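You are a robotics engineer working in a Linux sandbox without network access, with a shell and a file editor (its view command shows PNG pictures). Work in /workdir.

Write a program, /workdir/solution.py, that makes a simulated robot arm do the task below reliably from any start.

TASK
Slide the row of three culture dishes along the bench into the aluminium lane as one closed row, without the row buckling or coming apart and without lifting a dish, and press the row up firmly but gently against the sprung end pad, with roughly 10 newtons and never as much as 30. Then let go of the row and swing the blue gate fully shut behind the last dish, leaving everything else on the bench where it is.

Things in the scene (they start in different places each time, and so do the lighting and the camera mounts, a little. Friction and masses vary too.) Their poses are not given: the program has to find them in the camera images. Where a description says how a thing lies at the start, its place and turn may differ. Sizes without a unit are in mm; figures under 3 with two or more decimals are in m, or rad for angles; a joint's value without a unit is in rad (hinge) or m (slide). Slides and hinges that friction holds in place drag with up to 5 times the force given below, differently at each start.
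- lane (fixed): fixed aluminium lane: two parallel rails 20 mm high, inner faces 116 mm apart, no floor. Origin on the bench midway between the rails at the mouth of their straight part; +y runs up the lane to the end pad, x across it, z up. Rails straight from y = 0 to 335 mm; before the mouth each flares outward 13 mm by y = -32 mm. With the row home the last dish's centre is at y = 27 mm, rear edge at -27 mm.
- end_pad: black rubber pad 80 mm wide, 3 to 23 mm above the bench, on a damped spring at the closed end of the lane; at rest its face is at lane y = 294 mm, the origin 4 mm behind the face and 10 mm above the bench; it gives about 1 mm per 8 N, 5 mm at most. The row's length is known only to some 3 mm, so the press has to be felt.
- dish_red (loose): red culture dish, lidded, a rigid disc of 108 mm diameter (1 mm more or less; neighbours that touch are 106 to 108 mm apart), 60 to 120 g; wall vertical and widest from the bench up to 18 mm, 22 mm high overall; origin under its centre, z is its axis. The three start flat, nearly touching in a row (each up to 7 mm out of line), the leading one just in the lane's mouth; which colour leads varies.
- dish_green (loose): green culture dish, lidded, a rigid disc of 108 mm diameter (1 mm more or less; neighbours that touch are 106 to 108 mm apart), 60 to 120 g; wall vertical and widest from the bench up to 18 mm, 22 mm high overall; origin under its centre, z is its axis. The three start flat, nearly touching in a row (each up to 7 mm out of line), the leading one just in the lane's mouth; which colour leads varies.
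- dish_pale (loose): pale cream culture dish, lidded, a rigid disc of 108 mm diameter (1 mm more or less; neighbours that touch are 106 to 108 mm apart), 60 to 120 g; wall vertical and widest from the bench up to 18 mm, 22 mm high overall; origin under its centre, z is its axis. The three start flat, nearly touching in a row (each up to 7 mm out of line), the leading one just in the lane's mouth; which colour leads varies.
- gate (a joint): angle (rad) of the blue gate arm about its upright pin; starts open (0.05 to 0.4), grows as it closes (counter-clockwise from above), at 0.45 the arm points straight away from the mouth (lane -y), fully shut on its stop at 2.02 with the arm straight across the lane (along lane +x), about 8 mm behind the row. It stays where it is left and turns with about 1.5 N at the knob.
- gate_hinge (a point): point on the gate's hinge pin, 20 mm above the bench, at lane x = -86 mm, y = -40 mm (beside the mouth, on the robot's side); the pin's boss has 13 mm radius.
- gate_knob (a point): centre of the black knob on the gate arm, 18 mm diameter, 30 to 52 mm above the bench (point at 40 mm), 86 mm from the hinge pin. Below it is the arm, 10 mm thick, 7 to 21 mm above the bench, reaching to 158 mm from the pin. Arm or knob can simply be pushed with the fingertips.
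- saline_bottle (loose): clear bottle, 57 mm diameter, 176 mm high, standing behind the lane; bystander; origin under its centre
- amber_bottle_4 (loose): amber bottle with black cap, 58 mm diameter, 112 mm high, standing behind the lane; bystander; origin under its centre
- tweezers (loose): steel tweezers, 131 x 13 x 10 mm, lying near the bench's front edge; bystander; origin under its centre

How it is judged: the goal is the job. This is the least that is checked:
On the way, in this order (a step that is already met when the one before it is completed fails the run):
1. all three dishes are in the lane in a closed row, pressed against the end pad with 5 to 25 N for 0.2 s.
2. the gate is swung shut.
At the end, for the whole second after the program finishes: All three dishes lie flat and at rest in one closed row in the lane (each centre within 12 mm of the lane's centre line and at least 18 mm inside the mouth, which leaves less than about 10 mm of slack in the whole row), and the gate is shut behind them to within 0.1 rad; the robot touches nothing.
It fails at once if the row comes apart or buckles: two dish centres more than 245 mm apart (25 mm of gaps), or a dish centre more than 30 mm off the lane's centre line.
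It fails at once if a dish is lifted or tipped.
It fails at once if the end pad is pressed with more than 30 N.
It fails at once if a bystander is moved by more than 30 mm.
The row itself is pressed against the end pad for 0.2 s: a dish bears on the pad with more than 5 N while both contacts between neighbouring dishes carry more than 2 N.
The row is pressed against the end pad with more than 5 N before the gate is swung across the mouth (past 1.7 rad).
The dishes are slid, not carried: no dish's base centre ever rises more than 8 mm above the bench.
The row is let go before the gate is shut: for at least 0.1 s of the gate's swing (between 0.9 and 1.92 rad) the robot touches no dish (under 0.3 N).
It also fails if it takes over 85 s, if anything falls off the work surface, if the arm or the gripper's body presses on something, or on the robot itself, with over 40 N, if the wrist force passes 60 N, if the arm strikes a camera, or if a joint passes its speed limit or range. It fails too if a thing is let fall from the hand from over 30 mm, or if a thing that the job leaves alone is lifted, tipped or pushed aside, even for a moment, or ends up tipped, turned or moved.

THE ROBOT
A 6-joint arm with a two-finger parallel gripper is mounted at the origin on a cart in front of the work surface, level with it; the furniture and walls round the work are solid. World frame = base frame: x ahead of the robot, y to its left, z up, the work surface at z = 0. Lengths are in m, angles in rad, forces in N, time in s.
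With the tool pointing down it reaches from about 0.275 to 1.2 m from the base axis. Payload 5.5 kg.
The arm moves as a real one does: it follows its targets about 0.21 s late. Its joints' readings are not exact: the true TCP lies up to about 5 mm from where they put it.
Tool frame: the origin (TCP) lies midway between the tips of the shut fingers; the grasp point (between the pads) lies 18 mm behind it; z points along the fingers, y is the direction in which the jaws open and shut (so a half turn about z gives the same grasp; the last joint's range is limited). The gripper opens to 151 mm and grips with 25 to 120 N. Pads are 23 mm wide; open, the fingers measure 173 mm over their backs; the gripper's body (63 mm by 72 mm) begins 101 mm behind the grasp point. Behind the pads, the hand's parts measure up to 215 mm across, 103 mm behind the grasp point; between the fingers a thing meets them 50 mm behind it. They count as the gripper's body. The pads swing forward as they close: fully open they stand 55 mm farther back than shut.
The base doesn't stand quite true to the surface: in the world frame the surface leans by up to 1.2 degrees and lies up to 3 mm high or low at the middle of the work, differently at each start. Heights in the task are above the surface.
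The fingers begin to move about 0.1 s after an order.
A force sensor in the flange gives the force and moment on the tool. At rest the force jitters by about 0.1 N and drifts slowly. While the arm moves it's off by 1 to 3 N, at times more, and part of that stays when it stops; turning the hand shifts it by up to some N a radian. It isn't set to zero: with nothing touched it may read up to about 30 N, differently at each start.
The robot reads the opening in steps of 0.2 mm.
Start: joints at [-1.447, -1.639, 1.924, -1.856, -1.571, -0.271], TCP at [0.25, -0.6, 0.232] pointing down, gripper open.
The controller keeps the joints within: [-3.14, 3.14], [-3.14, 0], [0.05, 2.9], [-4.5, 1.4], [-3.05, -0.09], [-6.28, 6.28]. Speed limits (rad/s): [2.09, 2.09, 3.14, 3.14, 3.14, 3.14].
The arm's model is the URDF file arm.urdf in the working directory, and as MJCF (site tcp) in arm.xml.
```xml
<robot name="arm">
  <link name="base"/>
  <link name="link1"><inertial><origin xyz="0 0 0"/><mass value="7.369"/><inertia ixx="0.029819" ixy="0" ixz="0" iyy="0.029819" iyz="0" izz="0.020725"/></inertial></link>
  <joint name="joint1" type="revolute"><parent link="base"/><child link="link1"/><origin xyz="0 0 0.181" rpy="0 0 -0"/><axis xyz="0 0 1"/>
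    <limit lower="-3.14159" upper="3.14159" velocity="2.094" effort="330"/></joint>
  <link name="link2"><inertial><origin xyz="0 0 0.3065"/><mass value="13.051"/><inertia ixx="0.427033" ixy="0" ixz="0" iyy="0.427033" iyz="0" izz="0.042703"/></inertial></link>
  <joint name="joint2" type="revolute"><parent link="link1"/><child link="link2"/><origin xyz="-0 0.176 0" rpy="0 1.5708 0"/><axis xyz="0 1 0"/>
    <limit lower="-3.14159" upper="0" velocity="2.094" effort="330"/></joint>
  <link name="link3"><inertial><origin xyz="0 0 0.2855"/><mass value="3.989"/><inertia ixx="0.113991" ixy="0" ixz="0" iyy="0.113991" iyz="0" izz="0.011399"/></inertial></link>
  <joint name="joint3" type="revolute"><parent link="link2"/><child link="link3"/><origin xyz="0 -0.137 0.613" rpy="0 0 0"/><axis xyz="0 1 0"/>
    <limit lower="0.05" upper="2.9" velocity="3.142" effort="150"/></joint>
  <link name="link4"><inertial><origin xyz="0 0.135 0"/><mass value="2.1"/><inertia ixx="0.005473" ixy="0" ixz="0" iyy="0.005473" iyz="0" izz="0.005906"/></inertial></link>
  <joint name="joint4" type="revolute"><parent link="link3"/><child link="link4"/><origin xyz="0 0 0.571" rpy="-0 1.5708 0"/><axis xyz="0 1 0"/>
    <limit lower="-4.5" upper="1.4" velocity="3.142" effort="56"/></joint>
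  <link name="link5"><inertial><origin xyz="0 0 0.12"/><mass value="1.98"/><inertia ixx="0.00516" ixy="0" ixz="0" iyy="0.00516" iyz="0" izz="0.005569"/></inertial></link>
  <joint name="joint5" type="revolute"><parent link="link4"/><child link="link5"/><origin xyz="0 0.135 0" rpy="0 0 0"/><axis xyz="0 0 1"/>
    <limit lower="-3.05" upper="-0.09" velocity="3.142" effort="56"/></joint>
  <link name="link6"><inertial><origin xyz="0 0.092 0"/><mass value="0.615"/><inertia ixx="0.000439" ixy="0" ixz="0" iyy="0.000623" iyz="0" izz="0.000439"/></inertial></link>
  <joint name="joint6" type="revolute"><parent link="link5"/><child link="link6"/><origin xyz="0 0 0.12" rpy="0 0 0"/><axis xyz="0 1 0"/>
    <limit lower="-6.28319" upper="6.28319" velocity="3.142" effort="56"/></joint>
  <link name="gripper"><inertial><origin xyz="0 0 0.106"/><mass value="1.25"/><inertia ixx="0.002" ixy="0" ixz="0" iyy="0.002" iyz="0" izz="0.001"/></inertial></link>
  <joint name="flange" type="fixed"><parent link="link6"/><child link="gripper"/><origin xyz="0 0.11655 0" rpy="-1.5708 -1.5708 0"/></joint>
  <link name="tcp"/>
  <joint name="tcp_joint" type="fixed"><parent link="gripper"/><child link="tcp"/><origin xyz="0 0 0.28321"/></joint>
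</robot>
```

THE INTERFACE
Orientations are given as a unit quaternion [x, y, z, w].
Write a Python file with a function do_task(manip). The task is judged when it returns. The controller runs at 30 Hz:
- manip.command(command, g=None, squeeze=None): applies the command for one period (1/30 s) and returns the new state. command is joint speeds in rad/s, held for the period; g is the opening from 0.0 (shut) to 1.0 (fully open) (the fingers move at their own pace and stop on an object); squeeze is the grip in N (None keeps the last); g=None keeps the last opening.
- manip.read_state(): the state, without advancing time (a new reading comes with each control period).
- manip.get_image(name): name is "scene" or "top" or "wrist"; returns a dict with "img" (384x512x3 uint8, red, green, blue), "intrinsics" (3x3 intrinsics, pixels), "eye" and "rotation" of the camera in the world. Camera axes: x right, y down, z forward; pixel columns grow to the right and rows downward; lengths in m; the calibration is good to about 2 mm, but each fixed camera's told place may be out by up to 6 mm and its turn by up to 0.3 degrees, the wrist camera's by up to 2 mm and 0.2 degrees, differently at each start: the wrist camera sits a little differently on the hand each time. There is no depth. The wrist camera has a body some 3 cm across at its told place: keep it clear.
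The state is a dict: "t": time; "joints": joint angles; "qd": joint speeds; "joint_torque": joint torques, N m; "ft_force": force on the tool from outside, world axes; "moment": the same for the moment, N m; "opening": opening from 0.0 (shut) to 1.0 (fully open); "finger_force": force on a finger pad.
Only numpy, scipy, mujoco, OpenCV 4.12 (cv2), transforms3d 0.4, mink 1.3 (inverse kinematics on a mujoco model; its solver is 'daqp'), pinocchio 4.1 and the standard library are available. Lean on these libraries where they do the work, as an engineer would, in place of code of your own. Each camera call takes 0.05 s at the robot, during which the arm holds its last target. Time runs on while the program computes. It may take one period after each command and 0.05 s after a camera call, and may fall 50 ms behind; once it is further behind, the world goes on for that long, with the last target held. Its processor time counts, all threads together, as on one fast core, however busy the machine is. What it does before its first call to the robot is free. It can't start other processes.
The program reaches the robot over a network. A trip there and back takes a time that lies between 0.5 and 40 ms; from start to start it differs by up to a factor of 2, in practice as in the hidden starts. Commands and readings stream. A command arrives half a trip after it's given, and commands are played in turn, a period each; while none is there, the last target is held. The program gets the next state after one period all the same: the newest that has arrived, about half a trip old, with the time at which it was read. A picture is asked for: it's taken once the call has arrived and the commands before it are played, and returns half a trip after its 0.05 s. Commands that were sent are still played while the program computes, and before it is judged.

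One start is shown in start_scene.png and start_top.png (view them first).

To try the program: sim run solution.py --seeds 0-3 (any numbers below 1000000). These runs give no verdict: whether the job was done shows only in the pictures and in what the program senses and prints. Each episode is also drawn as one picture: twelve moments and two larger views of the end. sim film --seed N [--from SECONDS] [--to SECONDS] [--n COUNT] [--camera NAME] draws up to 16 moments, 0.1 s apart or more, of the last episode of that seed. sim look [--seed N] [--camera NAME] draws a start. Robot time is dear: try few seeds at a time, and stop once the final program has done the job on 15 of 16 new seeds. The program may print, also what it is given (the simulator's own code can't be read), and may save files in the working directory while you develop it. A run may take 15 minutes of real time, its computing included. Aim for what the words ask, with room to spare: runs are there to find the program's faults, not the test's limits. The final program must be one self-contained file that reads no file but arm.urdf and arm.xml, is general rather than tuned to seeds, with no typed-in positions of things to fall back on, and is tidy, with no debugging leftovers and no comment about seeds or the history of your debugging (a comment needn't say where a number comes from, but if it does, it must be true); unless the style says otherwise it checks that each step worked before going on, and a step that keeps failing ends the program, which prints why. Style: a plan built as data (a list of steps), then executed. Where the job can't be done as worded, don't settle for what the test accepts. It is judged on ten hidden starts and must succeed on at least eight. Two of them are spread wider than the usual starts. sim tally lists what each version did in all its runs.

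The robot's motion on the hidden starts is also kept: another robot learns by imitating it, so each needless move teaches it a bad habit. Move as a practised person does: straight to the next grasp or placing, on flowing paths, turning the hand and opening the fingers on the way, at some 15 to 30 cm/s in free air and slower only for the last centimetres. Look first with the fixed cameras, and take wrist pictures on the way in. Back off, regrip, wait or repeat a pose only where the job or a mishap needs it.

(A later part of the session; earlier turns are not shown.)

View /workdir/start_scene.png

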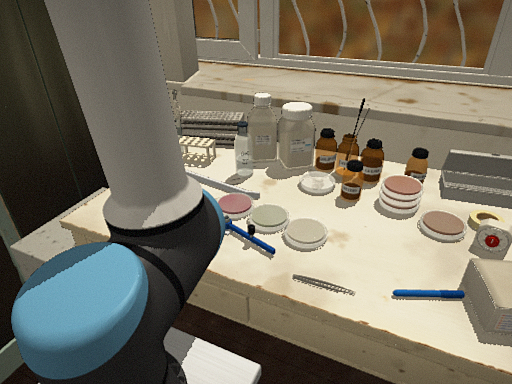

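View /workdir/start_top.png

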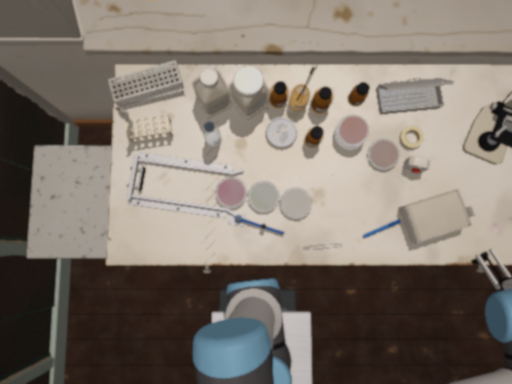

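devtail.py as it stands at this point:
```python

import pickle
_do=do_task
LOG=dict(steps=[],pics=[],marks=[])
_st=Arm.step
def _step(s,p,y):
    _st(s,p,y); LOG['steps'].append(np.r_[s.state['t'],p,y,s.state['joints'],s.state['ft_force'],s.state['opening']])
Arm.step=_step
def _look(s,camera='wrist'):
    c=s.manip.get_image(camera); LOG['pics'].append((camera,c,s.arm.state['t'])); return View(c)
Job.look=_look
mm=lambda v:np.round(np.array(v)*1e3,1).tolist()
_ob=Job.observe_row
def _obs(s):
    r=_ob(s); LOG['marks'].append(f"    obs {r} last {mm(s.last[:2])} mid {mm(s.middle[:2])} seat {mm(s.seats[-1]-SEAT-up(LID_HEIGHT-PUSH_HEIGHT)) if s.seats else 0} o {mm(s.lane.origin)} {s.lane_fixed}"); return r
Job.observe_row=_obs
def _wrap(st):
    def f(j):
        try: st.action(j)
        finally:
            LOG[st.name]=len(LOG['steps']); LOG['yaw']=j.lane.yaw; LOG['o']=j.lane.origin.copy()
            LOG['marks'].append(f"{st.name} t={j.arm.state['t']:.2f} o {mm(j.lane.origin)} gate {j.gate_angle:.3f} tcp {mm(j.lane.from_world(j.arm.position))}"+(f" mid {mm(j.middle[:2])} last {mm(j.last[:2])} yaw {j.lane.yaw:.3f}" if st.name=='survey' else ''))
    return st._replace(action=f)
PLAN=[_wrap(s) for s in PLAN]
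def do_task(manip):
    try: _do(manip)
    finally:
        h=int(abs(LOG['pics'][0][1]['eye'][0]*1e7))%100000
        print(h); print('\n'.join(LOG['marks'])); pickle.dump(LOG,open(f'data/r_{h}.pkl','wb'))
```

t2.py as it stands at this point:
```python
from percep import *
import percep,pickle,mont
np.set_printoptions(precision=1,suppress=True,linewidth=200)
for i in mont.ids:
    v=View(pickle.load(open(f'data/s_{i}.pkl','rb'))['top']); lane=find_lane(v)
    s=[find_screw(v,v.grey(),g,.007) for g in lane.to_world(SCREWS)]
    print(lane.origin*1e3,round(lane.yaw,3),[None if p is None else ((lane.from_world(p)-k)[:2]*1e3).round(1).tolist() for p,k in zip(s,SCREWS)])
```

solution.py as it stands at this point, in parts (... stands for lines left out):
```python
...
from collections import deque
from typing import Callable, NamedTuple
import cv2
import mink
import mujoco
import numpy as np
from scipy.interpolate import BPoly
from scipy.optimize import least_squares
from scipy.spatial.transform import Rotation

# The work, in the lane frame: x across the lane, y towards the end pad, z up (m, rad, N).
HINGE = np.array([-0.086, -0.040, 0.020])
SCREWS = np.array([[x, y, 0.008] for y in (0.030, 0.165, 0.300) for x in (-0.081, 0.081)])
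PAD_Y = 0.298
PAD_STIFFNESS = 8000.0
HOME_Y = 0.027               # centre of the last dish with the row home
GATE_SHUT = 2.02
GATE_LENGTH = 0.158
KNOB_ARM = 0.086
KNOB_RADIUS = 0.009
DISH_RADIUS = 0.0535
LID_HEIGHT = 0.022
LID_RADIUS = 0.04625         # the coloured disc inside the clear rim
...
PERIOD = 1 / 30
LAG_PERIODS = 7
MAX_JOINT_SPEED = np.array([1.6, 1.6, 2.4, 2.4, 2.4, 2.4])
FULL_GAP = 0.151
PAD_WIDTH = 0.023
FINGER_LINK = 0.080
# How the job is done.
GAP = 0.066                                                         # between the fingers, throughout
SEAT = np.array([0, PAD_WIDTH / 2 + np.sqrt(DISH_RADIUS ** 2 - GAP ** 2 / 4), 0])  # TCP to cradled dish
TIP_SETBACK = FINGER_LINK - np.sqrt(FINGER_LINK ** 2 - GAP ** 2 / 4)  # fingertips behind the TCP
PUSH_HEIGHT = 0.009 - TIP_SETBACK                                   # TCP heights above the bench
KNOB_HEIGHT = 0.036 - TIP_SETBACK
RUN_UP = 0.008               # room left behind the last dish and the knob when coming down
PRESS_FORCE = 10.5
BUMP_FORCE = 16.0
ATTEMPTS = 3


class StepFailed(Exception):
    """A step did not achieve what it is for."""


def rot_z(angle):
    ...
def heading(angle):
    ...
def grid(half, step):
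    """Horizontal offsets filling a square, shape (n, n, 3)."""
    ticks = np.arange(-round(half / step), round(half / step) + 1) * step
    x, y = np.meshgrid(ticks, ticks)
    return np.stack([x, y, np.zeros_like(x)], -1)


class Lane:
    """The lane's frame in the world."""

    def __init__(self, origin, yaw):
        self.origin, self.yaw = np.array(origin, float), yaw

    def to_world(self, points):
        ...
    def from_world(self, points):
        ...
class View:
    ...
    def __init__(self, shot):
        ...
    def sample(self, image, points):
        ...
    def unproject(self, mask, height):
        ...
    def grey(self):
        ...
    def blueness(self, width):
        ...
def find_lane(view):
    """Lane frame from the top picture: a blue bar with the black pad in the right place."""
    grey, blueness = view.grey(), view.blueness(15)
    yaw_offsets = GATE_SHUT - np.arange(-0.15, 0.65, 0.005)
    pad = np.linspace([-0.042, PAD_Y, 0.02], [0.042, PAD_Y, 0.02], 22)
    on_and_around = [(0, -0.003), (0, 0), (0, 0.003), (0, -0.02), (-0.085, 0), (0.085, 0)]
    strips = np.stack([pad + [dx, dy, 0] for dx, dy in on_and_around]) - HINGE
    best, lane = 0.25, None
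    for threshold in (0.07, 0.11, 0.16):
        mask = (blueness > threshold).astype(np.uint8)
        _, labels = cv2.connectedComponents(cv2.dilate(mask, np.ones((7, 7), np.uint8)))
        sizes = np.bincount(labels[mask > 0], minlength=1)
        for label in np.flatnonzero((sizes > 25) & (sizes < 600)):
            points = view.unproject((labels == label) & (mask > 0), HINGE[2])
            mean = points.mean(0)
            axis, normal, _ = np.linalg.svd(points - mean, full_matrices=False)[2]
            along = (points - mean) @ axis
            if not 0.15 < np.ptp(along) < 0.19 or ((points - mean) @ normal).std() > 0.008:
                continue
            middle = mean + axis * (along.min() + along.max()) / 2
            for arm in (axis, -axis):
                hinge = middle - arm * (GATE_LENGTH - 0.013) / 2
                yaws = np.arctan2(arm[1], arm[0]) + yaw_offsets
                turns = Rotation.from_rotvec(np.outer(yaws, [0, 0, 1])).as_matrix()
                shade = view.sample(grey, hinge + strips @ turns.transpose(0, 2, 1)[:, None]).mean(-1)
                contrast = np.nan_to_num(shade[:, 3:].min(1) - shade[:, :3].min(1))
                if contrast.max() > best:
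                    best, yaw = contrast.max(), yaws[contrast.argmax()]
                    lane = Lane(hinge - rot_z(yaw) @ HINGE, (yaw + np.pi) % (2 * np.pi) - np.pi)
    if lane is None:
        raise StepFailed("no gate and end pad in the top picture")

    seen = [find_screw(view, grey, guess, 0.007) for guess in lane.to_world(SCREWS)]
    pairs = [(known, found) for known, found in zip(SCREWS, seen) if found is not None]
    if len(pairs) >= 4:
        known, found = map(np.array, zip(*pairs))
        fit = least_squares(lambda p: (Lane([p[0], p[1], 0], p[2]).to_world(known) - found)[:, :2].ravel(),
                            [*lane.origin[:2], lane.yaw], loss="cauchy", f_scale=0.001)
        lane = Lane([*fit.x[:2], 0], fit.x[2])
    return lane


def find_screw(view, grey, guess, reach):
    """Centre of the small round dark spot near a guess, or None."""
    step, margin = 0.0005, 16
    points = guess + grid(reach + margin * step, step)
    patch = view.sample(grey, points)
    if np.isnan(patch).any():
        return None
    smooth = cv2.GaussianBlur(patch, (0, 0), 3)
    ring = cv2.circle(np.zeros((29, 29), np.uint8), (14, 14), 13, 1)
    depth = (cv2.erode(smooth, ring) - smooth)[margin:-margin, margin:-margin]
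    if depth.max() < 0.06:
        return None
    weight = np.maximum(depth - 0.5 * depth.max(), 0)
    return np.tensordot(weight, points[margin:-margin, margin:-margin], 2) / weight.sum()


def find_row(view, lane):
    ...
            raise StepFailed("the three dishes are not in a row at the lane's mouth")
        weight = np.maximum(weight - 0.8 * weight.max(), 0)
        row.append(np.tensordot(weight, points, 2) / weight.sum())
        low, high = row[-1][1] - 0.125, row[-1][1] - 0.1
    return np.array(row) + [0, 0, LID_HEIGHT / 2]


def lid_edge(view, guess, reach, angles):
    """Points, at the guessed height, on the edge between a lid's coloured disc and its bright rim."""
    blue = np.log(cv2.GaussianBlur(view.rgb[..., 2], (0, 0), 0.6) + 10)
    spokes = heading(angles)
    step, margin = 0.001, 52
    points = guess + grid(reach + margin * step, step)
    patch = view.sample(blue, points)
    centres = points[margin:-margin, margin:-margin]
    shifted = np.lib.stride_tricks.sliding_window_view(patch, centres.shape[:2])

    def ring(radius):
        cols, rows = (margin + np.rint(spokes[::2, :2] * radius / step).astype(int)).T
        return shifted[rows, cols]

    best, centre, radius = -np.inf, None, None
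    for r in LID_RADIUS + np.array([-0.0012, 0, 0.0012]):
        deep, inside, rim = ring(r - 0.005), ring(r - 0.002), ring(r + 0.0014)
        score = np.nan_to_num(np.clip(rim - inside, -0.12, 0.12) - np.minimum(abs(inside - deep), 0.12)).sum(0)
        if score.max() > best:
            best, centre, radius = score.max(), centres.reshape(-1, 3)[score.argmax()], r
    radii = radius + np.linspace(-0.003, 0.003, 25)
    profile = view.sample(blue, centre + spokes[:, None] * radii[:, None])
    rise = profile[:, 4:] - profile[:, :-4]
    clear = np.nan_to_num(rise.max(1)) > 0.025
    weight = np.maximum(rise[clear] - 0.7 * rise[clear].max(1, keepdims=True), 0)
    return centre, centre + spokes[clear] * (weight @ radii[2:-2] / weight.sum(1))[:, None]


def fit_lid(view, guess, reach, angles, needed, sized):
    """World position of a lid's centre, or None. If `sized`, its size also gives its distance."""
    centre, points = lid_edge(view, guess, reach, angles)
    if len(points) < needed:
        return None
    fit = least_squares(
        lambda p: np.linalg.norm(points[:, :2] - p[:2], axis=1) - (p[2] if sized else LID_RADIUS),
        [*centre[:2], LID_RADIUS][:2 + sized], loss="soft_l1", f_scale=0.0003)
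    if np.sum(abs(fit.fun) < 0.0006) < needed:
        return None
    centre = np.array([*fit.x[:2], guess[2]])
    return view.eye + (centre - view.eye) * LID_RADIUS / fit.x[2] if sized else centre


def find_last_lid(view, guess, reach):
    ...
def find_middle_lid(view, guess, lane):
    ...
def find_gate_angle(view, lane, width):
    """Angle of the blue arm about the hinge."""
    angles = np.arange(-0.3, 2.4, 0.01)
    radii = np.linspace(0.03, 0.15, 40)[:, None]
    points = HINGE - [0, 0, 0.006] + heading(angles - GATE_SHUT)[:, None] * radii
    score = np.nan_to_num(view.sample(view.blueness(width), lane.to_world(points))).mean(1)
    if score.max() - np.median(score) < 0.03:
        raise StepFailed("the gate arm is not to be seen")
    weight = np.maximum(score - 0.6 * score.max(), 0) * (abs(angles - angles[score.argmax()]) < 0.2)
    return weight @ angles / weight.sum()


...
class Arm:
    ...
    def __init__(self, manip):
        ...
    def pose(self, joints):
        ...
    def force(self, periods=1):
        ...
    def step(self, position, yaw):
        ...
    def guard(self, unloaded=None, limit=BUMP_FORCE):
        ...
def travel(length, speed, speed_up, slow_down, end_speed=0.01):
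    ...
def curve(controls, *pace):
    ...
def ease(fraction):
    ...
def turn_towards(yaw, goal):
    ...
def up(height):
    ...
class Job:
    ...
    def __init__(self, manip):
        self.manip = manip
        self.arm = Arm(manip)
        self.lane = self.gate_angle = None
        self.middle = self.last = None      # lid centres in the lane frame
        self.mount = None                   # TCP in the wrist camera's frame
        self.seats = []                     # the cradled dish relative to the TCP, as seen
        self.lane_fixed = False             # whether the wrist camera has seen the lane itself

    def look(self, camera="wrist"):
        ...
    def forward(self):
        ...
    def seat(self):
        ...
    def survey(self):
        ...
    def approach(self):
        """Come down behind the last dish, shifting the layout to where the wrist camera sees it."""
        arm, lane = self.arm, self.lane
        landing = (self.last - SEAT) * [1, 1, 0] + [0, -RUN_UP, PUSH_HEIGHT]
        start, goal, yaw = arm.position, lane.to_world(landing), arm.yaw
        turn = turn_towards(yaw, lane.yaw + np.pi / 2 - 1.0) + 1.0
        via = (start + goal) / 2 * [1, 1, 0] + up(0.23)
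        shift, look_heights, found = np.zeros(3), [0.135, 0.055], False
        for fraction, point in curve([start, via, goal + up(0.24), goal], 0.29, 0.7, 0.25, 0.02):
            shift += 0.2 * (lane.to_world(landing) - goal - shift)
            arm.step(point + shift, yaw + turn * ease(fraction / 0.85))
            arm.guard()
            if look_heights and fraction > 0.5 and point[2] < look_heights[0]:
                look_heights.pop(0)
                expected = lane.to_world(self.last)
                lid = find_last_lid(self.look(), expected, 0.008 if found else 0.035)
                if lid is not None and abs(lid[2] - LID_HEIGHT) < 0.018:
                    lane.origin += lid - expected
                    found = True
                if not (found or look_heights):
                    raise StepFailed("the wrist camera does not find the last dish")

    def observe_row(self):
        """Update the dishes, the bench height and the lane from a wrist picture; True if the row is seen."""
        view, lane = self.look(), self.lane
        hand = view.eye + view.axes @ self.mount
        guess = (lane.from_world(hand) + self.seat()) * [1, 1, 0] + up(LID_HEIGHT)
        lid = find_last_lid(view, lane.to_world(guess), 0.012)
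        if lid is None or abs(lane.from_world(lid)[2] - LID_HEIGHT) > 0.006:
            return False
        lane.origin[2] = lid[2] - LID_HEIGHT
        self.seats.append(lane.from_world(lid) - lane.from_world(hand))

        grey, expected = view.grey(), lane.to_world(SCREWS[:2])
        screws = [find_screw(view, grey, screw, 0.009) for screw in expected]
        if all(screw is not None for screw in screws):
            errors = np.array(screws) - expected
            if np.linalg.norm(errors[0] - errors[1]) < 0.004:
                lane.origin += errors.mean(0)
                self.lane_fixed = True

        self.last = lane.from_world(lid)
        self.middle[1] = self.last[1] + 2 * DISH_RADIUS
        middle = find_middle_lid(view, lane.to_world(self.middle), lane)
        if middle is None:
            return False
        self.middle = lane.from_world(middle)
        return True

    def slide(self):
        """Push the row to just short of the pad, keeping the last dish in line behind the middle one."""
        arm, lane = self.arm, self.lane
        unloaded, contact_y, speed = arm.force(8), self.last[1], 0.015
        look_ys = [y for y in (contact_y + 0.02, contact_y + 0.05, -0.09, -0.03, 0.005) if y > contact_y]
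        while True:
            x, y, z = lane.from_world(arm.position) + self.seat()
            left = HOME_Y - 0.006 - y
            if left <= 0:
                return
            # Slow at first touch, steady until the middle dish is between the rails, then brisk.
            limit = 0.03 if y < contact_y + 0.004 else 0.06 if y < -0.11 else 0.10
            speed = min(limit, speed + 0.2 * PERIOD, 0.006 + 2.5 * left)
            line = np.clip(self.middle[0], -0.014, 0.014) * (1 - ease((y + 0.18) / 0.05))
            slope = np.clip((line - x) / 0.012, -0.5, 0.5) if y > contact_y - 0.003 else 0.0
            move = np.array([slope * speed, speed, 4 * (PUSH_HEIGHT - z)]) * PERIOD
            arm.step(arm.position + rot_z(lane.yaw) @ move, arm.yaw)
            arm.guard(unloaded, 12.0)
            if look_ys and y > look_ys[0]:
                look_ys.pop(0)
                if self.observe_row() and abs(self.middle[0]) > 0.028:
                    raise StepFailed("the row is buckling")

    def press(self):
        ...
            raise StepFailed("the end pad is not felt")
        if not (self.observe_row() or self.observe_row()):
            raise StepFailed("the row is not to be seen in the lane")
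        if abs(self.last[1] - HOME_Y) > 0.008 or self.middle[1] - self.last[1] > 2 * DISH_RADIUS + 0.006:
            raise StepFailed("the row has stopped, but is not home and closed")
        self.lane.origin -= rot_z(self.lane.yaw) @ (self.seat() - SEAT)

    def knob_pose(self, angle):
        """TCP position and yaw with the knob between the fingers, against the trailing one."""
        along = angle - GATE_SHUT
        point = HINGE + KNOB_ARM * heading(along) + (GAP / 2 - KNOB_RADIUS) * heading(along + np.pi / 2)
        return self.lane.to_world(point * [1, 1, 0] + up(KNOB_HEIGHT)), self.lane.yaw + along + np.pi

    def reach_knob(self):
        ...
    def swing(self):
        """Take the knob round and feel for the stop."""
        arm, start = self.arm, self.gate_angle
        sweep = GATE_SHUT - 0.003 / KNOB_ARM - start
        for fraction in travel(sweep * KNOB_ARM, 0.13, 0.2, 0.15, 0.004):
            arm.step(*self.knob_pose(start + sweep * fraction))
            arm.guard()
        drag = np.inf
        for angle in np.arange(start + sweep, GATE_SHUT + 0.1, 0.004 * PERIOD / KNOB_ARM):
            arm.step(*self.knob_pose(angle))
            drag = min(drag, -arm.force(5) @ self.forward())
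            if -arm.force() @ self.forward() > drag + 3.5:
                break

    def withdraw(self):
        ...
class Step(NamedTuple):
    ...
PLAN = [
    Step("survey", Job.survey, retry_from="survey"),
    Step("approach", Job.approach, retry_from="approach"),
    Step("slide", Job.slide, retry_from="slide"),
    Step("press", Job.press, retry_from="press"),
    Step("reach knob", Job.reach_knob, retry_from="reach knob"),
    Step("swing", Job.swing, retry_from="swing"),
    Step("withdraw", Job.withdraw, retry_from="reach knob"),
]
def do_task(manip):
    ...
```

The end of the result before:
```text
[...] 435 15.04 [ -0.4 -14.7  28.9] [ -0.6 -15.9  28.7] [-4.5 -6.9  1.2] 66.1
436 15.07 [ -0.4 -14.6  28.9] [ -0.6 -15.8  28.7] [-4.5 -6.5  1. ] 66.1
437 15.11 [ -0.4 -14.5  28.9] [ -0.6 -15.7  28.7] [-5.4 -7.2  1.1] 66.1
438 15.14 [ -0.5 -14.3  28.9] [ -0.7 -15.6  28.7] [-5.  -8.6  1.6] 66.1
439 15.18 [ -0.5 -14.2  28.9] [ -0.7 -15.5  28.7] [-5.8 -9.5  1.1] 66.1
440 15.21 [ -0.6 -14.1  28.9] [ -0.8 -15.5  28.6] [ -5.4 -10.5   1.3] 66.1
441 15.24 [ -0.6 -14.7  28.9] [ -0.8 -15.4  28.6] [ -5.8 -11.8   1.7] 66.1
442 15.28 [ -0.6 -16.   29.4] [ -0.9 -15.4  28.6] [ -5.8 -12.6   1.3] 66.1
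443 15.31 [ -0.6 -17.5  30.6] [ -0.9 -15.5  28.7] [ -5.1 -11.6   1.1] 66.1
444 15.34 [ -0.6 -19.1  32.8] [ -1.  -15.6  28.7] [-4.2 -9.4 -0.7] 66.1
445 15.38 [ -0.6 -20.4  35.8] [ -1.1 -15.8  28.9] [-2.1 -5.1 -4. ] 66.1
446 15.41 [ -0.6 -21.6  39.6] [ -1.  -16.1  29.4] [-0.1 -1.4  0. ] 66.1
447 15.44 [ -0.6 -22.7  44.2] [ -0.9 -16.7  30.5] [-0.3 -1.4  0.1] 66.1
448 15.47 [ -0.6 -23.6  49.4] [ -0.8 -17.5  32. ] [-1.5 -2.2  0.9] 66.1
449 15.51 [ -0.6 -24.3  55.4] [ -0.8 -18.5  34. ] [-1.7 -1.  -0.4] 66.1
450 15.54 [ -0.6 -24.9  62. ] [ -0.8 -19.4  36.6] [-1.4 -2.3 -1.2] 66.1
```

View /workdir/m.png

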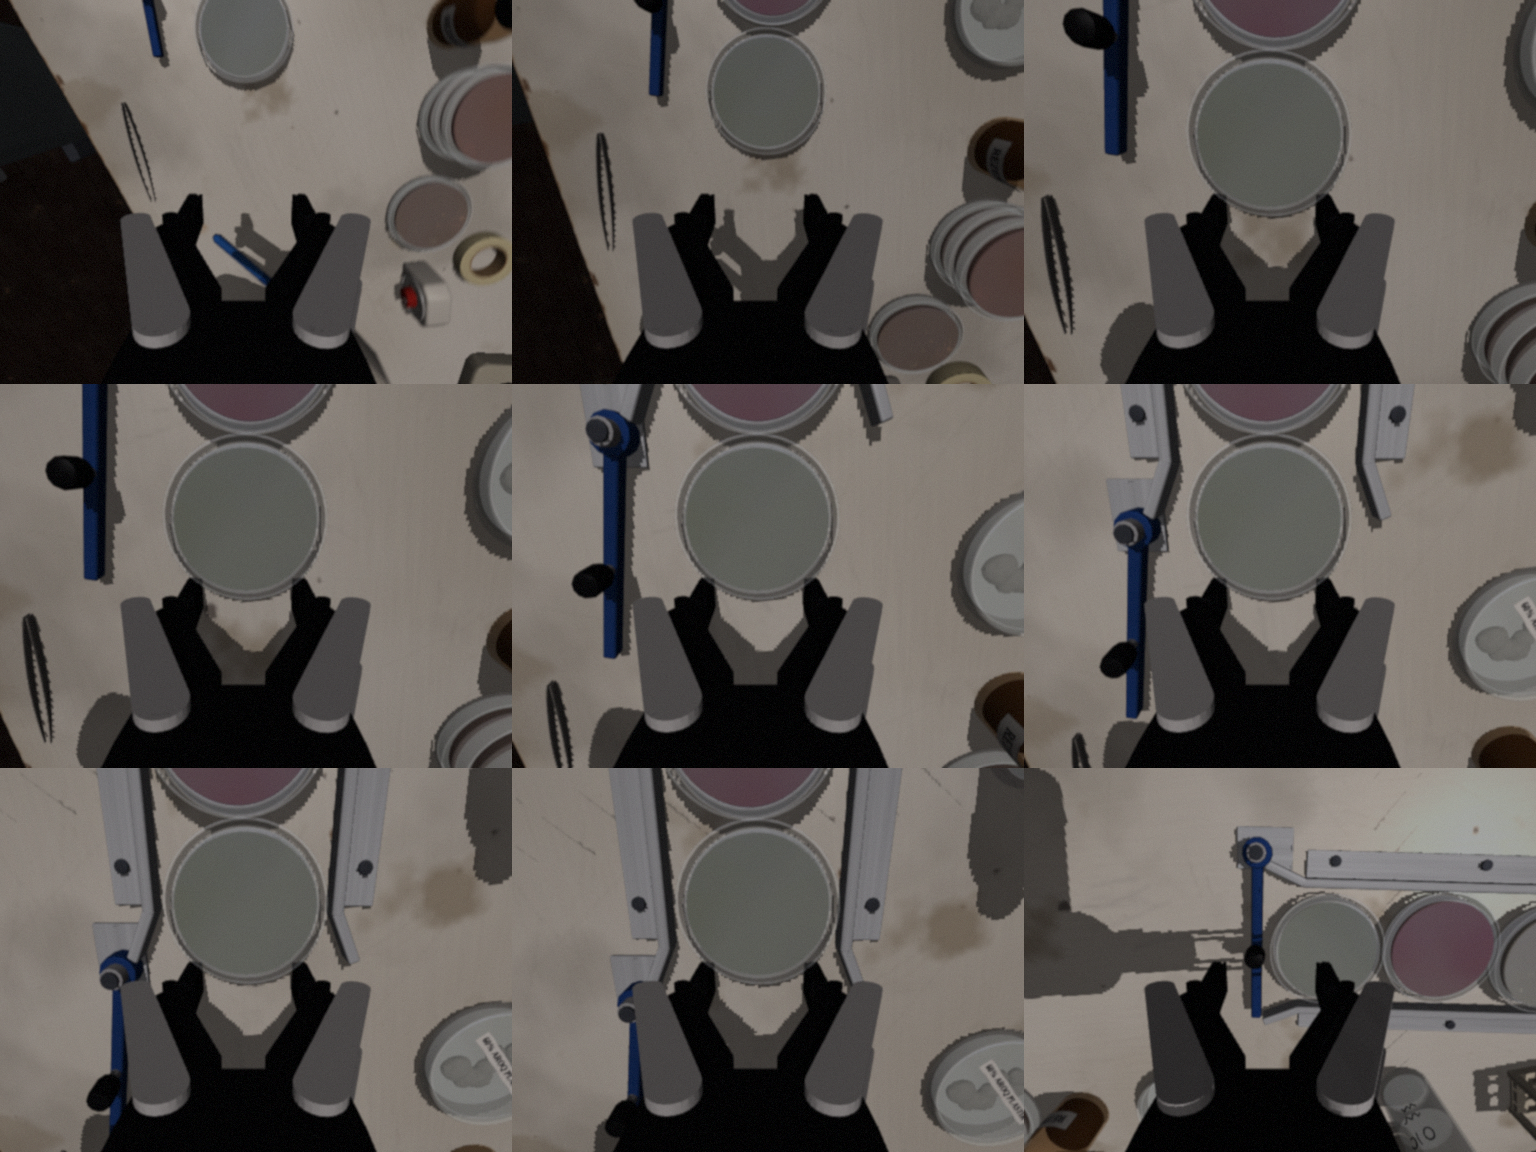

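```bash
cd /workdir; cat > truth.py <<'E'
from solution import *
import pickle,glob
def tri(E,P):
    D=(P-E);D/=np.linalg.norm(D,axis=1)[:,None];M=np.eye(3)-D[:,:,None]*D[:,None]
    return np.linalg.solve(M.sum(0),np.einsum('nij,nj->i',M,E))
T={}
for f in sorted(glob.glob('data/f_*')):
    top,pics,log,o,yaw=pickle.load(open(f,'rb')); v=View(top); lane=find_lane(v); row=find_row(v,lane)
    V=[View(p[1]) for p in pics]; X=[]
    for d in row:
        P=[find_last_lid(w,lane.to_world(d),.032) for w in V]; X.append(np.median([p for p in P if p is not None],0))
    off=X[0]-lane.to_world(row[0]); w=V[-1]
    e=np.mean([find_screw(w,w.grey(),s+off,.012)-s for s in lane.to_world(SCREWS[:2])],0)
    T[f]=(top,lane,lane.from_world(np.array(X)-e)); print(f,(T[f][2][:,:2]*1e3).round(1).ravel(),((row-T[f][2])[:,:2]*1e3).round(1).ravel())
pickle.dump(T,open('data/truth.pkl','wb'))
E
python truth.py
cat > t4.py <<'E'
from solution import *
import pickle,time
def fr(view,lane,ri,ro,cap,w):
    colour=np.log(view.rgb+10)
    spokes=heading(np.linspace(0,2*np.pi,32,endpoint=False))
    row,guess,reach=[],np.array([0,.02,LID_HEIGHT]),.04
    for _ in range(3):
        c=guess+grid(reach,.002); c=c[abs(c[...,0])<.026]
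        core,inside,outside=(view.sample(colour,lane.to_world(c[:,None]+r*spokes)) for r in (.025,ri,ro))
        core=core.mean(1,keepdims=True)
        d=lambda a:np.minimum(np.linalg.norm(a-core,axis=-1),cap).mean(1)
        score=(d(outside)-w*d(inside))/cap
        wt=np.maximum(score-score.max()+.08,0); row.append(wt@c/wt.sum()); S.append(score.max())
        guess,reach=row[-1]-[0,.11,0],.022
    return np.array(row)
T=pickle.load(open('data/truth.pkl','rb'))
for ri in (.043,.046,.049):
 for ro in (.053,.056,.059):
  for cap in (.15,.25):
   for w in (1,):
    S=[];t=time.time();e=np.array([(fr(View(top),lane,ri,ro,cap,w)-tr)[:,:2] for top,lane,tr in T.values()]).reshape(-1,2)*1e3
    print(ri,ro,cap,w,e.mean(0).round(1),e.std(0).round(1),abs(e).max(0).round(1),round(min(S),2),round((time.time()-t)/9,3))
E
python t4.py
```

```text
data/f_25911.pkl [   2.6   31.7    0.6  -78.3   -3.5 -188.2] [-6.5  1.7 -6.1  0.4 -6.5  1.3]
data/f_26892.pkl [  -0.7    9.    -1.  -100.8   -4.  -210.9] [-3.5  7.7 -5.2  7.8 -3.9  9.6]
data/f_40389.pkl [   3.1    8.1   -2.6 -101.7   -8.6 -211.9] [ 1.8 -0.4 -0.2  1.6  0.5 -0.8]
data/f_41177.pkl [-2.600e+00  3.300e+01 -1.000e-01 -7.610e+01 -9.000e-01 -1.868e+02] [ -6.4 -11.1 -10.7 -11.1  -9.6 -10.1]
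data/f_55506.pkl [  -1.7   29.6    4.6  -80.8    3.1 -190.9] [-2.5  0.5 -0.   1.   0.6  1. ]
data/f_77021.pkl [ 1.400e+00  7.100e+00  3.200e+00 -1.029e+02 -2.000e-01 -2.129e+02] [ 0.8  2.2 -3.1 -0.7 -0.5  1.8]
data/f_79310.pkl [   0.7   -4.     3.3 -114.1    6.6 -224.3] [ 2.4  8.3 -0.1  6.9  0.8  3.3]
data/f_90528.pkl [   0.7   23.9   -5.9  -86.1  -12.2 -196.2] [ -1.9 -10.9  -0.2 -10.7  -0.7 -11.5]
data/f_97591.pkl [  -3.6   11.3   -3.9  -99.1   -8.3 -209. ] [-3.   0.3 -0.6 -1.7  0.7 -0.3]
0.043 0.053 0.15 1 [-0.7  1. ] [2.9 2.4] [6.9 5.8] 0.36 0.026
0.043 0.053 0.25 1 [-1.4  0.6] [2.4 2.4] [8.7 5.5] 0.36 0.028
0.043 0.056 0.15 1 [-0.5  1.2] [3.2 2.7] [8.6 6. ] 0.37 0.027
0.043 0.056 0.25 1 [-1.5  0.5] [2.3 2.9] [6.2 9. ] 0.42 0.028
0.043 0.059 0.15 1 [-0.4  1.7] [3.3 3. ] [8.3 6.9] 0.37 0.025
0.043 0.059 0.25 1 [-1.6  0.6] [2.7 3.7] [ 9.8 10.9] 0.43 0.027
0.046 0.053 0.15 1 [-1.2  1. ] [2.9 2.7] [9.1 7.1] 0.26 0.029
0.046 0.053 0.25 1 [-2.   0.2] [2.7 3.2] [8.5 9.2] 0.3 0.022
0.046 0.056 0.15 1 [-0.8  1.2] [3.1 3.2] [7.7 7.7] 0.3 0.017
0.046 0.056 0.25 1 [-1.8  0.6] [2.6 3.2] [9.1 9.8] 0.33 0.017
0.046 0.059 0.15 1 [-0.7  2. ] [3.5 3.8] [8.4 9.1] 0.32 0.017
0.046 0.059 0.25 1 [-1.7  0.9] [2.9 3.9] [ 9.9 11. ] 0.35 0.017
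0.049 0.053 0.15 1 [-1.3  0.8] [2.5 3.3] [8.1 8.1] 0.17 0.017
0.049 0.053 0.25 1 [-2.2  0.4] [2.6 3.5] [9.7 8.9] 0.18 0.017
0.049 0.056 0.15 1 [-1.   1.2] [3.  4.2] [ 7.3 10.5] 0.21 0.017
0.049 0.056 0.25 1 [-1.9  0.6] [2.5 3.9] [ 9.1 10.3] 0.25 0.017
0.049 0.059 0.15 1 [-0.6  1.4] [3.8 6.4] [ 8.4 16.7] 0.26 0.017
0.049 0.059 0.25 1 [-1.7  0.9] [2.7 4.5] [ 9.5 11.3] 0.28 0.017
```

```bash
cd /workdir; cat > t5.py <<'E'
from solution import *
import pickle
T=pickle.load(open('data/truth.pkl','rb'));O=[]
for top,lane,tr in T.values():
    v=View(top);Y,X=np.meshgrid(np.arange(.1,-.3,-.0007),np.arange(-.07,.07,.0007))
    im=v.sample(v.rgb,lane.to_world(np.stack([X,Y,X*0+.022],-1)))
    l=np.log(im+10); ch=np.clip(np.dstack([l[...,0]-l[...,1],l[...,1]*0,l[...,2]-l[...,1]]),-1,1); ch=np.clip(128+(ch-np.median(ch,(0,1)))*1500,0,255)
    g=cv2.GaussianBlur(l,(0,0),2);g=np.sqrt((cv2.Sobel(g,-1,1,0)**2+cv2.Sobel(g,-1,0,1)**2).sum(-1)); g=np.dstack([np.clip(g*1500,0,255)]*3)
    r=[np.ascontiguousarray(a[...,::-1]).astype('u1') for a in (np.clip((im-100)*1.9,0,255),ch,g)]
    for a in r:
      for d in tr: cv2.circle(a,(int((.1-d[1])/.0007),int((d[0]+.07)/.0007)),66,(0,200,0),1)
    O.append(np.hstack(r))
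cv2.imwrite('m.png',np.vstack(O))
E
python t5.py
```

View /workdir/m.png

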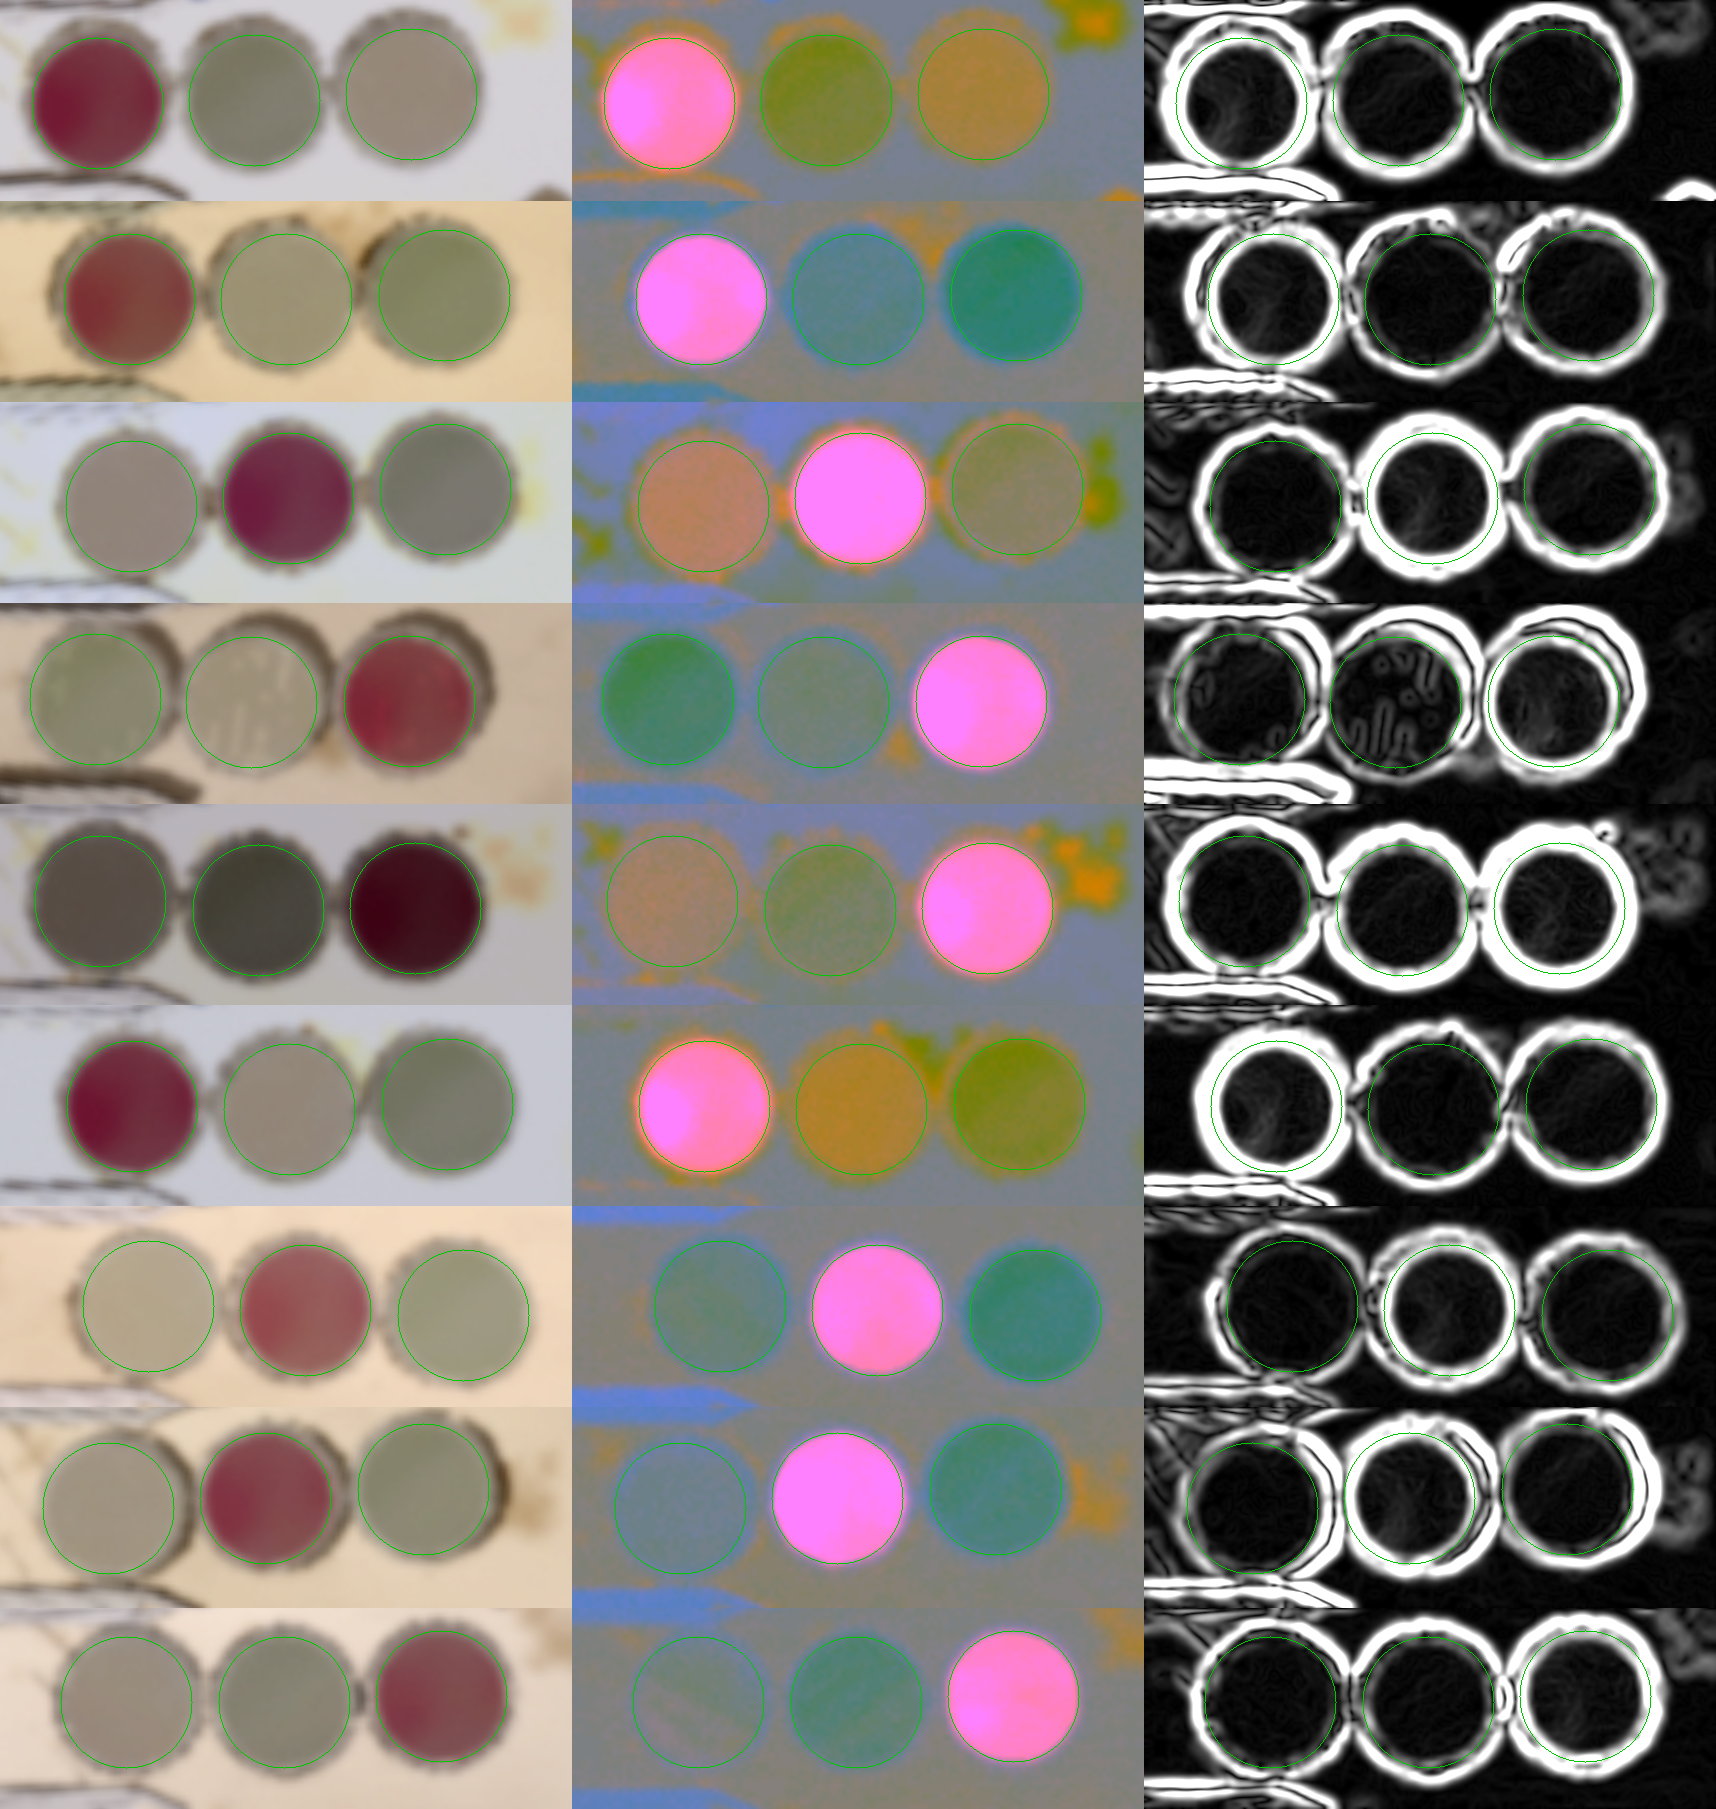

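```bash
cd /workdir; python - <<'E'
s=open('solution.py').read()
def rep(a,b):
    global s
    assert s.count(a)==1,a
    s=s.replace(a,b)
def between(a,b,new):
    global s
    i=s.index(a); j=s.index(b,i); s=s[:i]+new+s[j:]
between("def find_screw","def lid_edge",'''def screw_contrast(view, grey, guess, reach):
    """Offsets round a guess, and how much darker each is than everything on a small ring about it."""
    step, margin = 0.0005, 16
    offsets = grid(reach + margin * step, step)
    smooth = cv2.GaussianBlur(np.nan_to_num(view.sample(grey, guess + offsets)), (0, 0), 3)
    ring = cv2.circle(np.zeros((29, 29), np.uint8), (14, 14), 13, 1)
    inner = np.s_[margin:-margin, margin:-margin]
    return offsets[inner], (cv2.erode(smooth, ring) - smooth)[inner]


def find_screws(view, grey, guesses, reach):
    """The common offset at which there is a dark spot by every guess, or None."""
    offsets, contrasts = zip(*(screw_contrast(view, grey, guess, reach) for guess in guesses))
    contrast = np.min(contrasts, axis=0)
    return peak(contrast, offsets[0], 0.5) if contrast.max() > 0.06 else None


def find_row(view, lane):
    """Centres of the three lids in the top picture, leading dish first (lane frame)."""
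    step = 0.002
    points = np.array([0, -0.085, LID_HEIGHT]) + grid(0.23, step)
    red, green, blue = cv2.split(np.log(np.nan_to_num(view.sample(view.rgb, lane.to_world(points))) + 10))
    slope = np.dstack([cv2.Sobel(blue, -1, 1, 0), cv2.Sobel(blue, -1, 0, 1)])
    slope /= np.linalg.norm(slope, axis=-1, keepdims=True) + 0.08
    offsets = grid(0.06, step)[..., :2]
    radius = np.linalg.norm(offsets, axis=-1, keepdims=True) + 1e-9
    ring = np.exp(-0.5 * ((radius - 0.052) / 0.003) ** 2)
    kernel = (offsets / radius * ring / ring.sum()).astype(np.float32)
    score = sum(cv2.filter2D(slope[..., k], -1, kernel[..., k]) for k in (0, 1))
    row, low, high = [], -0.04, 0.07
    for _ in range(3):
        allowed = (abs(points[..., 0]) < 0.035) & (points[..., 1] > low) & (points[..., 1] < high)
        if score[allowed].max() < 0.1:
            raise StepFailed("the three dishes are not in a row at the lane's mouth")
        row.append(peak(score[allowed], points[allowed], 0.8))
        low, high = row[-1][1] - 0.125, row[-1][1] - 0.1

    # Shadows displace all three outlines alike; the red lid's colour shows by how much.
    redness = red - green
    distances = [np.linalg.norm(points - centre, axis=-1) for centre in row]
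    levels = [np.median(redness[distance < 0.03]) for distance in distances]
    reddest = np.argmax(levels)
    disc = (distances[reddest] < 0.066) & (redness > (levels[reddest] + np.median(redness)) / 2)
    return np.array(row) + points[disc].mean(0) - row[reddest]


''')
between("    seen = [find_screw","        fit = least_squares",'''    guesses = lane.to_world(SCREWS)
    errors = [find_screws(view, grey, [guess], 0.007) for guess in guesses]
    pairs = [(known, guess + error) for known, guess, error in zip(SCREWS, guesses, errors) if error is not None]
    if len(pairs) >= 4:
        known, found = map(np.array, zip(*pairs))
''')
rep("class Lane:",'''def peak(score, points, level):
    """Centroid of the points whose score exceeds `level` times the highest."""
    weight = np.maximum(score - level * score.max(), 0)
    return np.tensordot(weight, points, weight.ndim) / weight.sum()


class Lane:''')
between("    weight = np.maximum(score - 0.6","\n\n# ------",'''    near = abs(angles - angles[score.argmax()]) < 0.2
    return float(peak(score[near], angles[near], 0.6))
''')
rep("PAD_STIFFNESS = 8000.0\n","")
rep("PRESS_FORCE = 10.5\n","PRESS_FORCE = 10.5\nPRESS_STIFFNESS = 3500.0     # of pad, row, fingers and arm in series\nFEEL_SPEED = 0.008\n")
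rep("        self.lane_fixed = False ","        self.unloaded = None                # force reading just before the row meets the pad\n        self.lane_fixed = False ")
between("        shift, look_heights","    def knob_pose",'''        shift, look_height, found = np.zeros(3), 0.12, False
        for fraction, point in curve([start, via, goal + up(0.24), goal], 0.29, 0.7, 0.25, 0.02):
            shift += 0.2 * (lane.to_world(landing) - goal - shift)
            arm.step(point + shift, yaw + turn * ease(fraction / 0.85))
            arm.guard()
            if fraction > 0.5 and 0.02 < point[2] < look_height:
                expected = lane.to_world(self.last)
                lid = find_last_lid(self.look(), expected, 0.008 if found else 0.035)
                if lid is not None and abs(lid[2] - LID_HEIGHT) < 0.02:
                    lane.origin += lid - expected
                    found = True
                elif not found and look_height < 0.08:
                    raise StepFailed("the wrist camera does not find the last dish")
                look_height -= 0.07 if found else 0.025

    def observe(self):
        """Update the lane, the height of the bench and the middle dish from a wrist picture."""
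        view, lane = self.look(), self.lane
        hand = view.eye + view.axes @ self.mount
        guess = (lane.from_world(hand) + self.seat()) * [1, 1, 0] + up(LID_HEIGHT)
        lid = find_last_lid(view, lane.to_world(guess), 0.012)
        if lid is not None and abs(lane.from_world(lid)[2] - LID_HEIGHT) < 0.008:
            lane.origin[2] = lid[2] - LID_HEIGHT
            self.seats.append(lane.from_world(lid) - lane.from_world(hand))
            self.middle[1] = lane.from_world(lid)[1] + 2 * DISH_RADIUS
            middle = find_middle_lid(view, lane.to_world(self.middle), lane)
            if middle is not None:
                self.middle = lane.from_world(middle)
        if guess[1] > -0.07:
            error = find_screws(view, view.grey(), lane.to_world(SCREWS[:2]), 0.005 if self.lane_fixed else 0.015)
            if error is not None:
                lane.origin += error
                self.lane_fixed = True

    def cradle(self):
        """Where the arm's target puts the last dish (lane frame); z is the TCP's height."""
        return self.lane.from_world(self.arm.position) + self.seat()

    def slide(self):
        """Push the row to just short of the pad, keeping the last dish in line behind the middle one."""
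        arm, contact_y = self.arm, self.last[1]
        unloaded, speed = arm.force(8), 0.015
        look_ys = [y for y in (contact_y + 0.02, contact_y + 0.05, -0.09, -0.025) if y > self.cradle()[1]]
        while True:
            x, y, z = self.cradle()
            left = HOME_Y - (0.004 if self.lane_fixed else 0.015) - y
            if left <= 0:
                break
            if abs(self.middle[0]) > 0.028:
                raise StepFailed("the row is buckling")
            # Slow at first touch, steady until the middle dish is between the rails, then brisk.
            limit = 0.035 if y < contact_y + 0.004 else 0.07 if y < -0.11 else 0.10
            speed = min(limit, speed + 0.2 * PERIOD, FEEL_SPEED + 2.5 * left)
            line = np.clip(self.middle[0], -0.014, 0.014) * (1 - ease((y + 0.18) / 0.05))
            slope = np.clip((line - x) / 0.012, -0.5, 0.5) if y > contact_y - 0.003 else 0.0
            move = np.array([slope * speed, speed, 4 * (PUSH_HEIGHT - z)]) * PERIOD
            arm.step(arm.position + rot_z(self.lane.yaw) @ move, arm.yaw)
            arm.guard(unloaded, 12.0)
            if look_ys and y > look_ys[0]:
                look_ys.pop(0)
                self.observe()
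        self.unloaded = arm.force(12)

    def press(self):
        """Lean on the row until it has borne on the pad with PRESS_FORCE for a moment."""
        arm, forward, held = self.arm, self.forward(), 0
        for _ in range(round(6 / PERIOD)):
            force = (self.unloaded - arm.force(2)) @ forward
            held = held + 1 if abs(force - PRESS_FORCE) < 2.5 else 0
            if held * PERIOD > 0.4:
                break
            if self.cradle()[1] > HOME_Y + 0.02:
                raise StepFailed("the end pad is not felt")
            under_way = (arm.position - arm.trail[0]) @ forward
            to_go = (PRESS_FORCE - force) / PRESS_STIFFNESS - under_way
            arm.step(arm.position + forward * np.clip(0.25 * to_go, -0.0005, FEEL_SPEED * PERIOD), arm.yaw)
            arm.guard(self.unloaded, 22.0)
        else:
            raise StepFailed("the force on the end pad does not settle")
        self.observe()
        if self.cradle()[1] < HOME_Y - 0.006:
            raise StepFailed("the row has stopped short of home")
        self.lane.origin -= rot_z(self.lane.yaw) @ (self.seat() - SEAT)   # take the camera's error out

''')
rep("GATE_SHUT - 0.003 / KNOB_ARM","GATE_SHUT - 0.002 / KNOB_ARM")
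rep("0.13, 0.2, 0.15, 0.004)","0.13, 0.2, 0.15, FEEL_SPEED)")
rep("0.004 * PERIOD / KNOB_ARM","FEEL_SPEED * PERIOD / KNOB_ARM")
open('solution.py','w').write(s)
s=open('devtail.py').read()
s=s.replace("observe_row","observe").replace("obs {r} last {mm(s.last[:2])}","obs n={len(s.seats)} cr {mm(s.cradle()[:2])}")
open('devtail.py','w').write(s)
E
cat > t6.py <<'E'
from solution import *
import pickle,mont,time
np.set_printoptions(precision=1,suppress=True,linewidth=200)
T=pickle.load(open('data/truth.pkl','rb'))
for f,(top,lane,tr) in T.items():
    v=View(top); l=find_lane(v); row=find_row(v,l); print(((row-tr)[:,:2]*1e3).ravel(),end=' ')
    pics=pickle.load(open(f,'rb'))[1]
    l.origin+=find_last_lid(View(pics[1][1]),l.to_world(row[2]),.035)-l.to_world(row[2])
    for p in pics[7:]:
        w=View(p[1]); t=time.time(); e=find_screws(w,w.grey(),l.to_world(SCREWS[:2]),.015); print(None if e is None else e[:2]*1e3,end=' ')
    print(round(time.time()-t,3))
for i in mont.ids:
    v=View(pickle.load(open(f'data/s_{i}.pkl','rb'))['top']); l=find_lane(v); print((find_row(v,l)[:,:2]*1e3).ravel(),round(find_gate_angle(v,l,15),3))
E
python t6.py
```

```text
[-0.8  0.7 -0.5  0.1 -0.6  1.8] None [-0.5  2.4] [-0.6  2.4] [-0.8  2.3] [-0.8  2.2] 0.002
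[-0.5  1.5 -2.2  2.  -0.8  4.9] None [-1.3  5.3] [-1.3  4.9] [-1.3  4.6] [-1.3  4.5] 0.002
[ 1.2 -1.9 -0.8  1.  -0.  -0.3] None [0.2 0.5] [0.1 0.2] [-0.  -0.1] [-0.  -0.4] 0.002
[ 2.8 -0.3 -0.3  0.4  0.5  2.1] None [1.4 4. ] [1.2 3.6] [1.  2.9] [0.9 2.4] 0.002
[-3.2 -0.3 -0.9  1.  -0.3  1.9] None [0.2 2.8] [-0.   2.2] [-0.1  1.6] [-0.2  1.5] 0.001
[-0.4  1.4 -4.4 -0.7 -2.   2.7] None [-1.6  2.9] [-1.6  3.3] [-1.6  3.5] [-1.6  3.5] 0.002
[ 0.9  1.4 -1.3  1.4 -0.3 -1.2] None [ 0.2 -0.3] [-0.1 -0.8] [-0.2 -1.4] [-0.3 -1.5] 0.002
[-1.7 -1.7 -0.4 -0.8 -0.9 -0.8] None [-0.5  0.7] [-0.8 -0.1] [-1.2 -0.8] [-1.2 -1.1] 0.002
[-3.1  0.  -1.  -1.   0.2  1.2] None [1.  3.7] [0.8 3.2] [0.7 2.7] [0.3 0.9] 0.002
[   3.9   30.3    4.1  -78.4    6.8 -188.8] 0.237
[  -1.2   10.4   -3.1  -98.8   -4.7 -206.1] 0.124
[  -1.    22.3   -6.3  -86.8  -13.  -196.9] 0.292
[  -6.7   11.3   -5.1 -100.2   -8.1 -207.9] 0.272
[   0.9    8.4   -1.3 -103.8   -2.4 -210.2] 0.385
[  -4.6   10.1  -12.7 -100.6  -18.9 -206.5] 0.239
[   1.4   20.     4.8  -90.9   -1.5 -201.5] 0.131
[  -4.7   29.4    3.8  -79.7    2.9 -189. ] 0.271
[   4.2    6.1   -3.4 -100.7   -8.7 -212.3] 0.261
[   1.8   32.4    0.2  -78.2   -4.1 -186.4] 0.303
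[   1.4   -2.5    2.  -112.6    6.2 -225.6] 0.107
[   0.3   32.6   -0.2  -75.7   -0.4 -184.8] 0.352
[  -1.4    1.2    0.2 -109.6   -7.5 -219.9] 0.376
[  -3.6   32.9   -2.5  -76.   -16.  -188.1] 0.337
```

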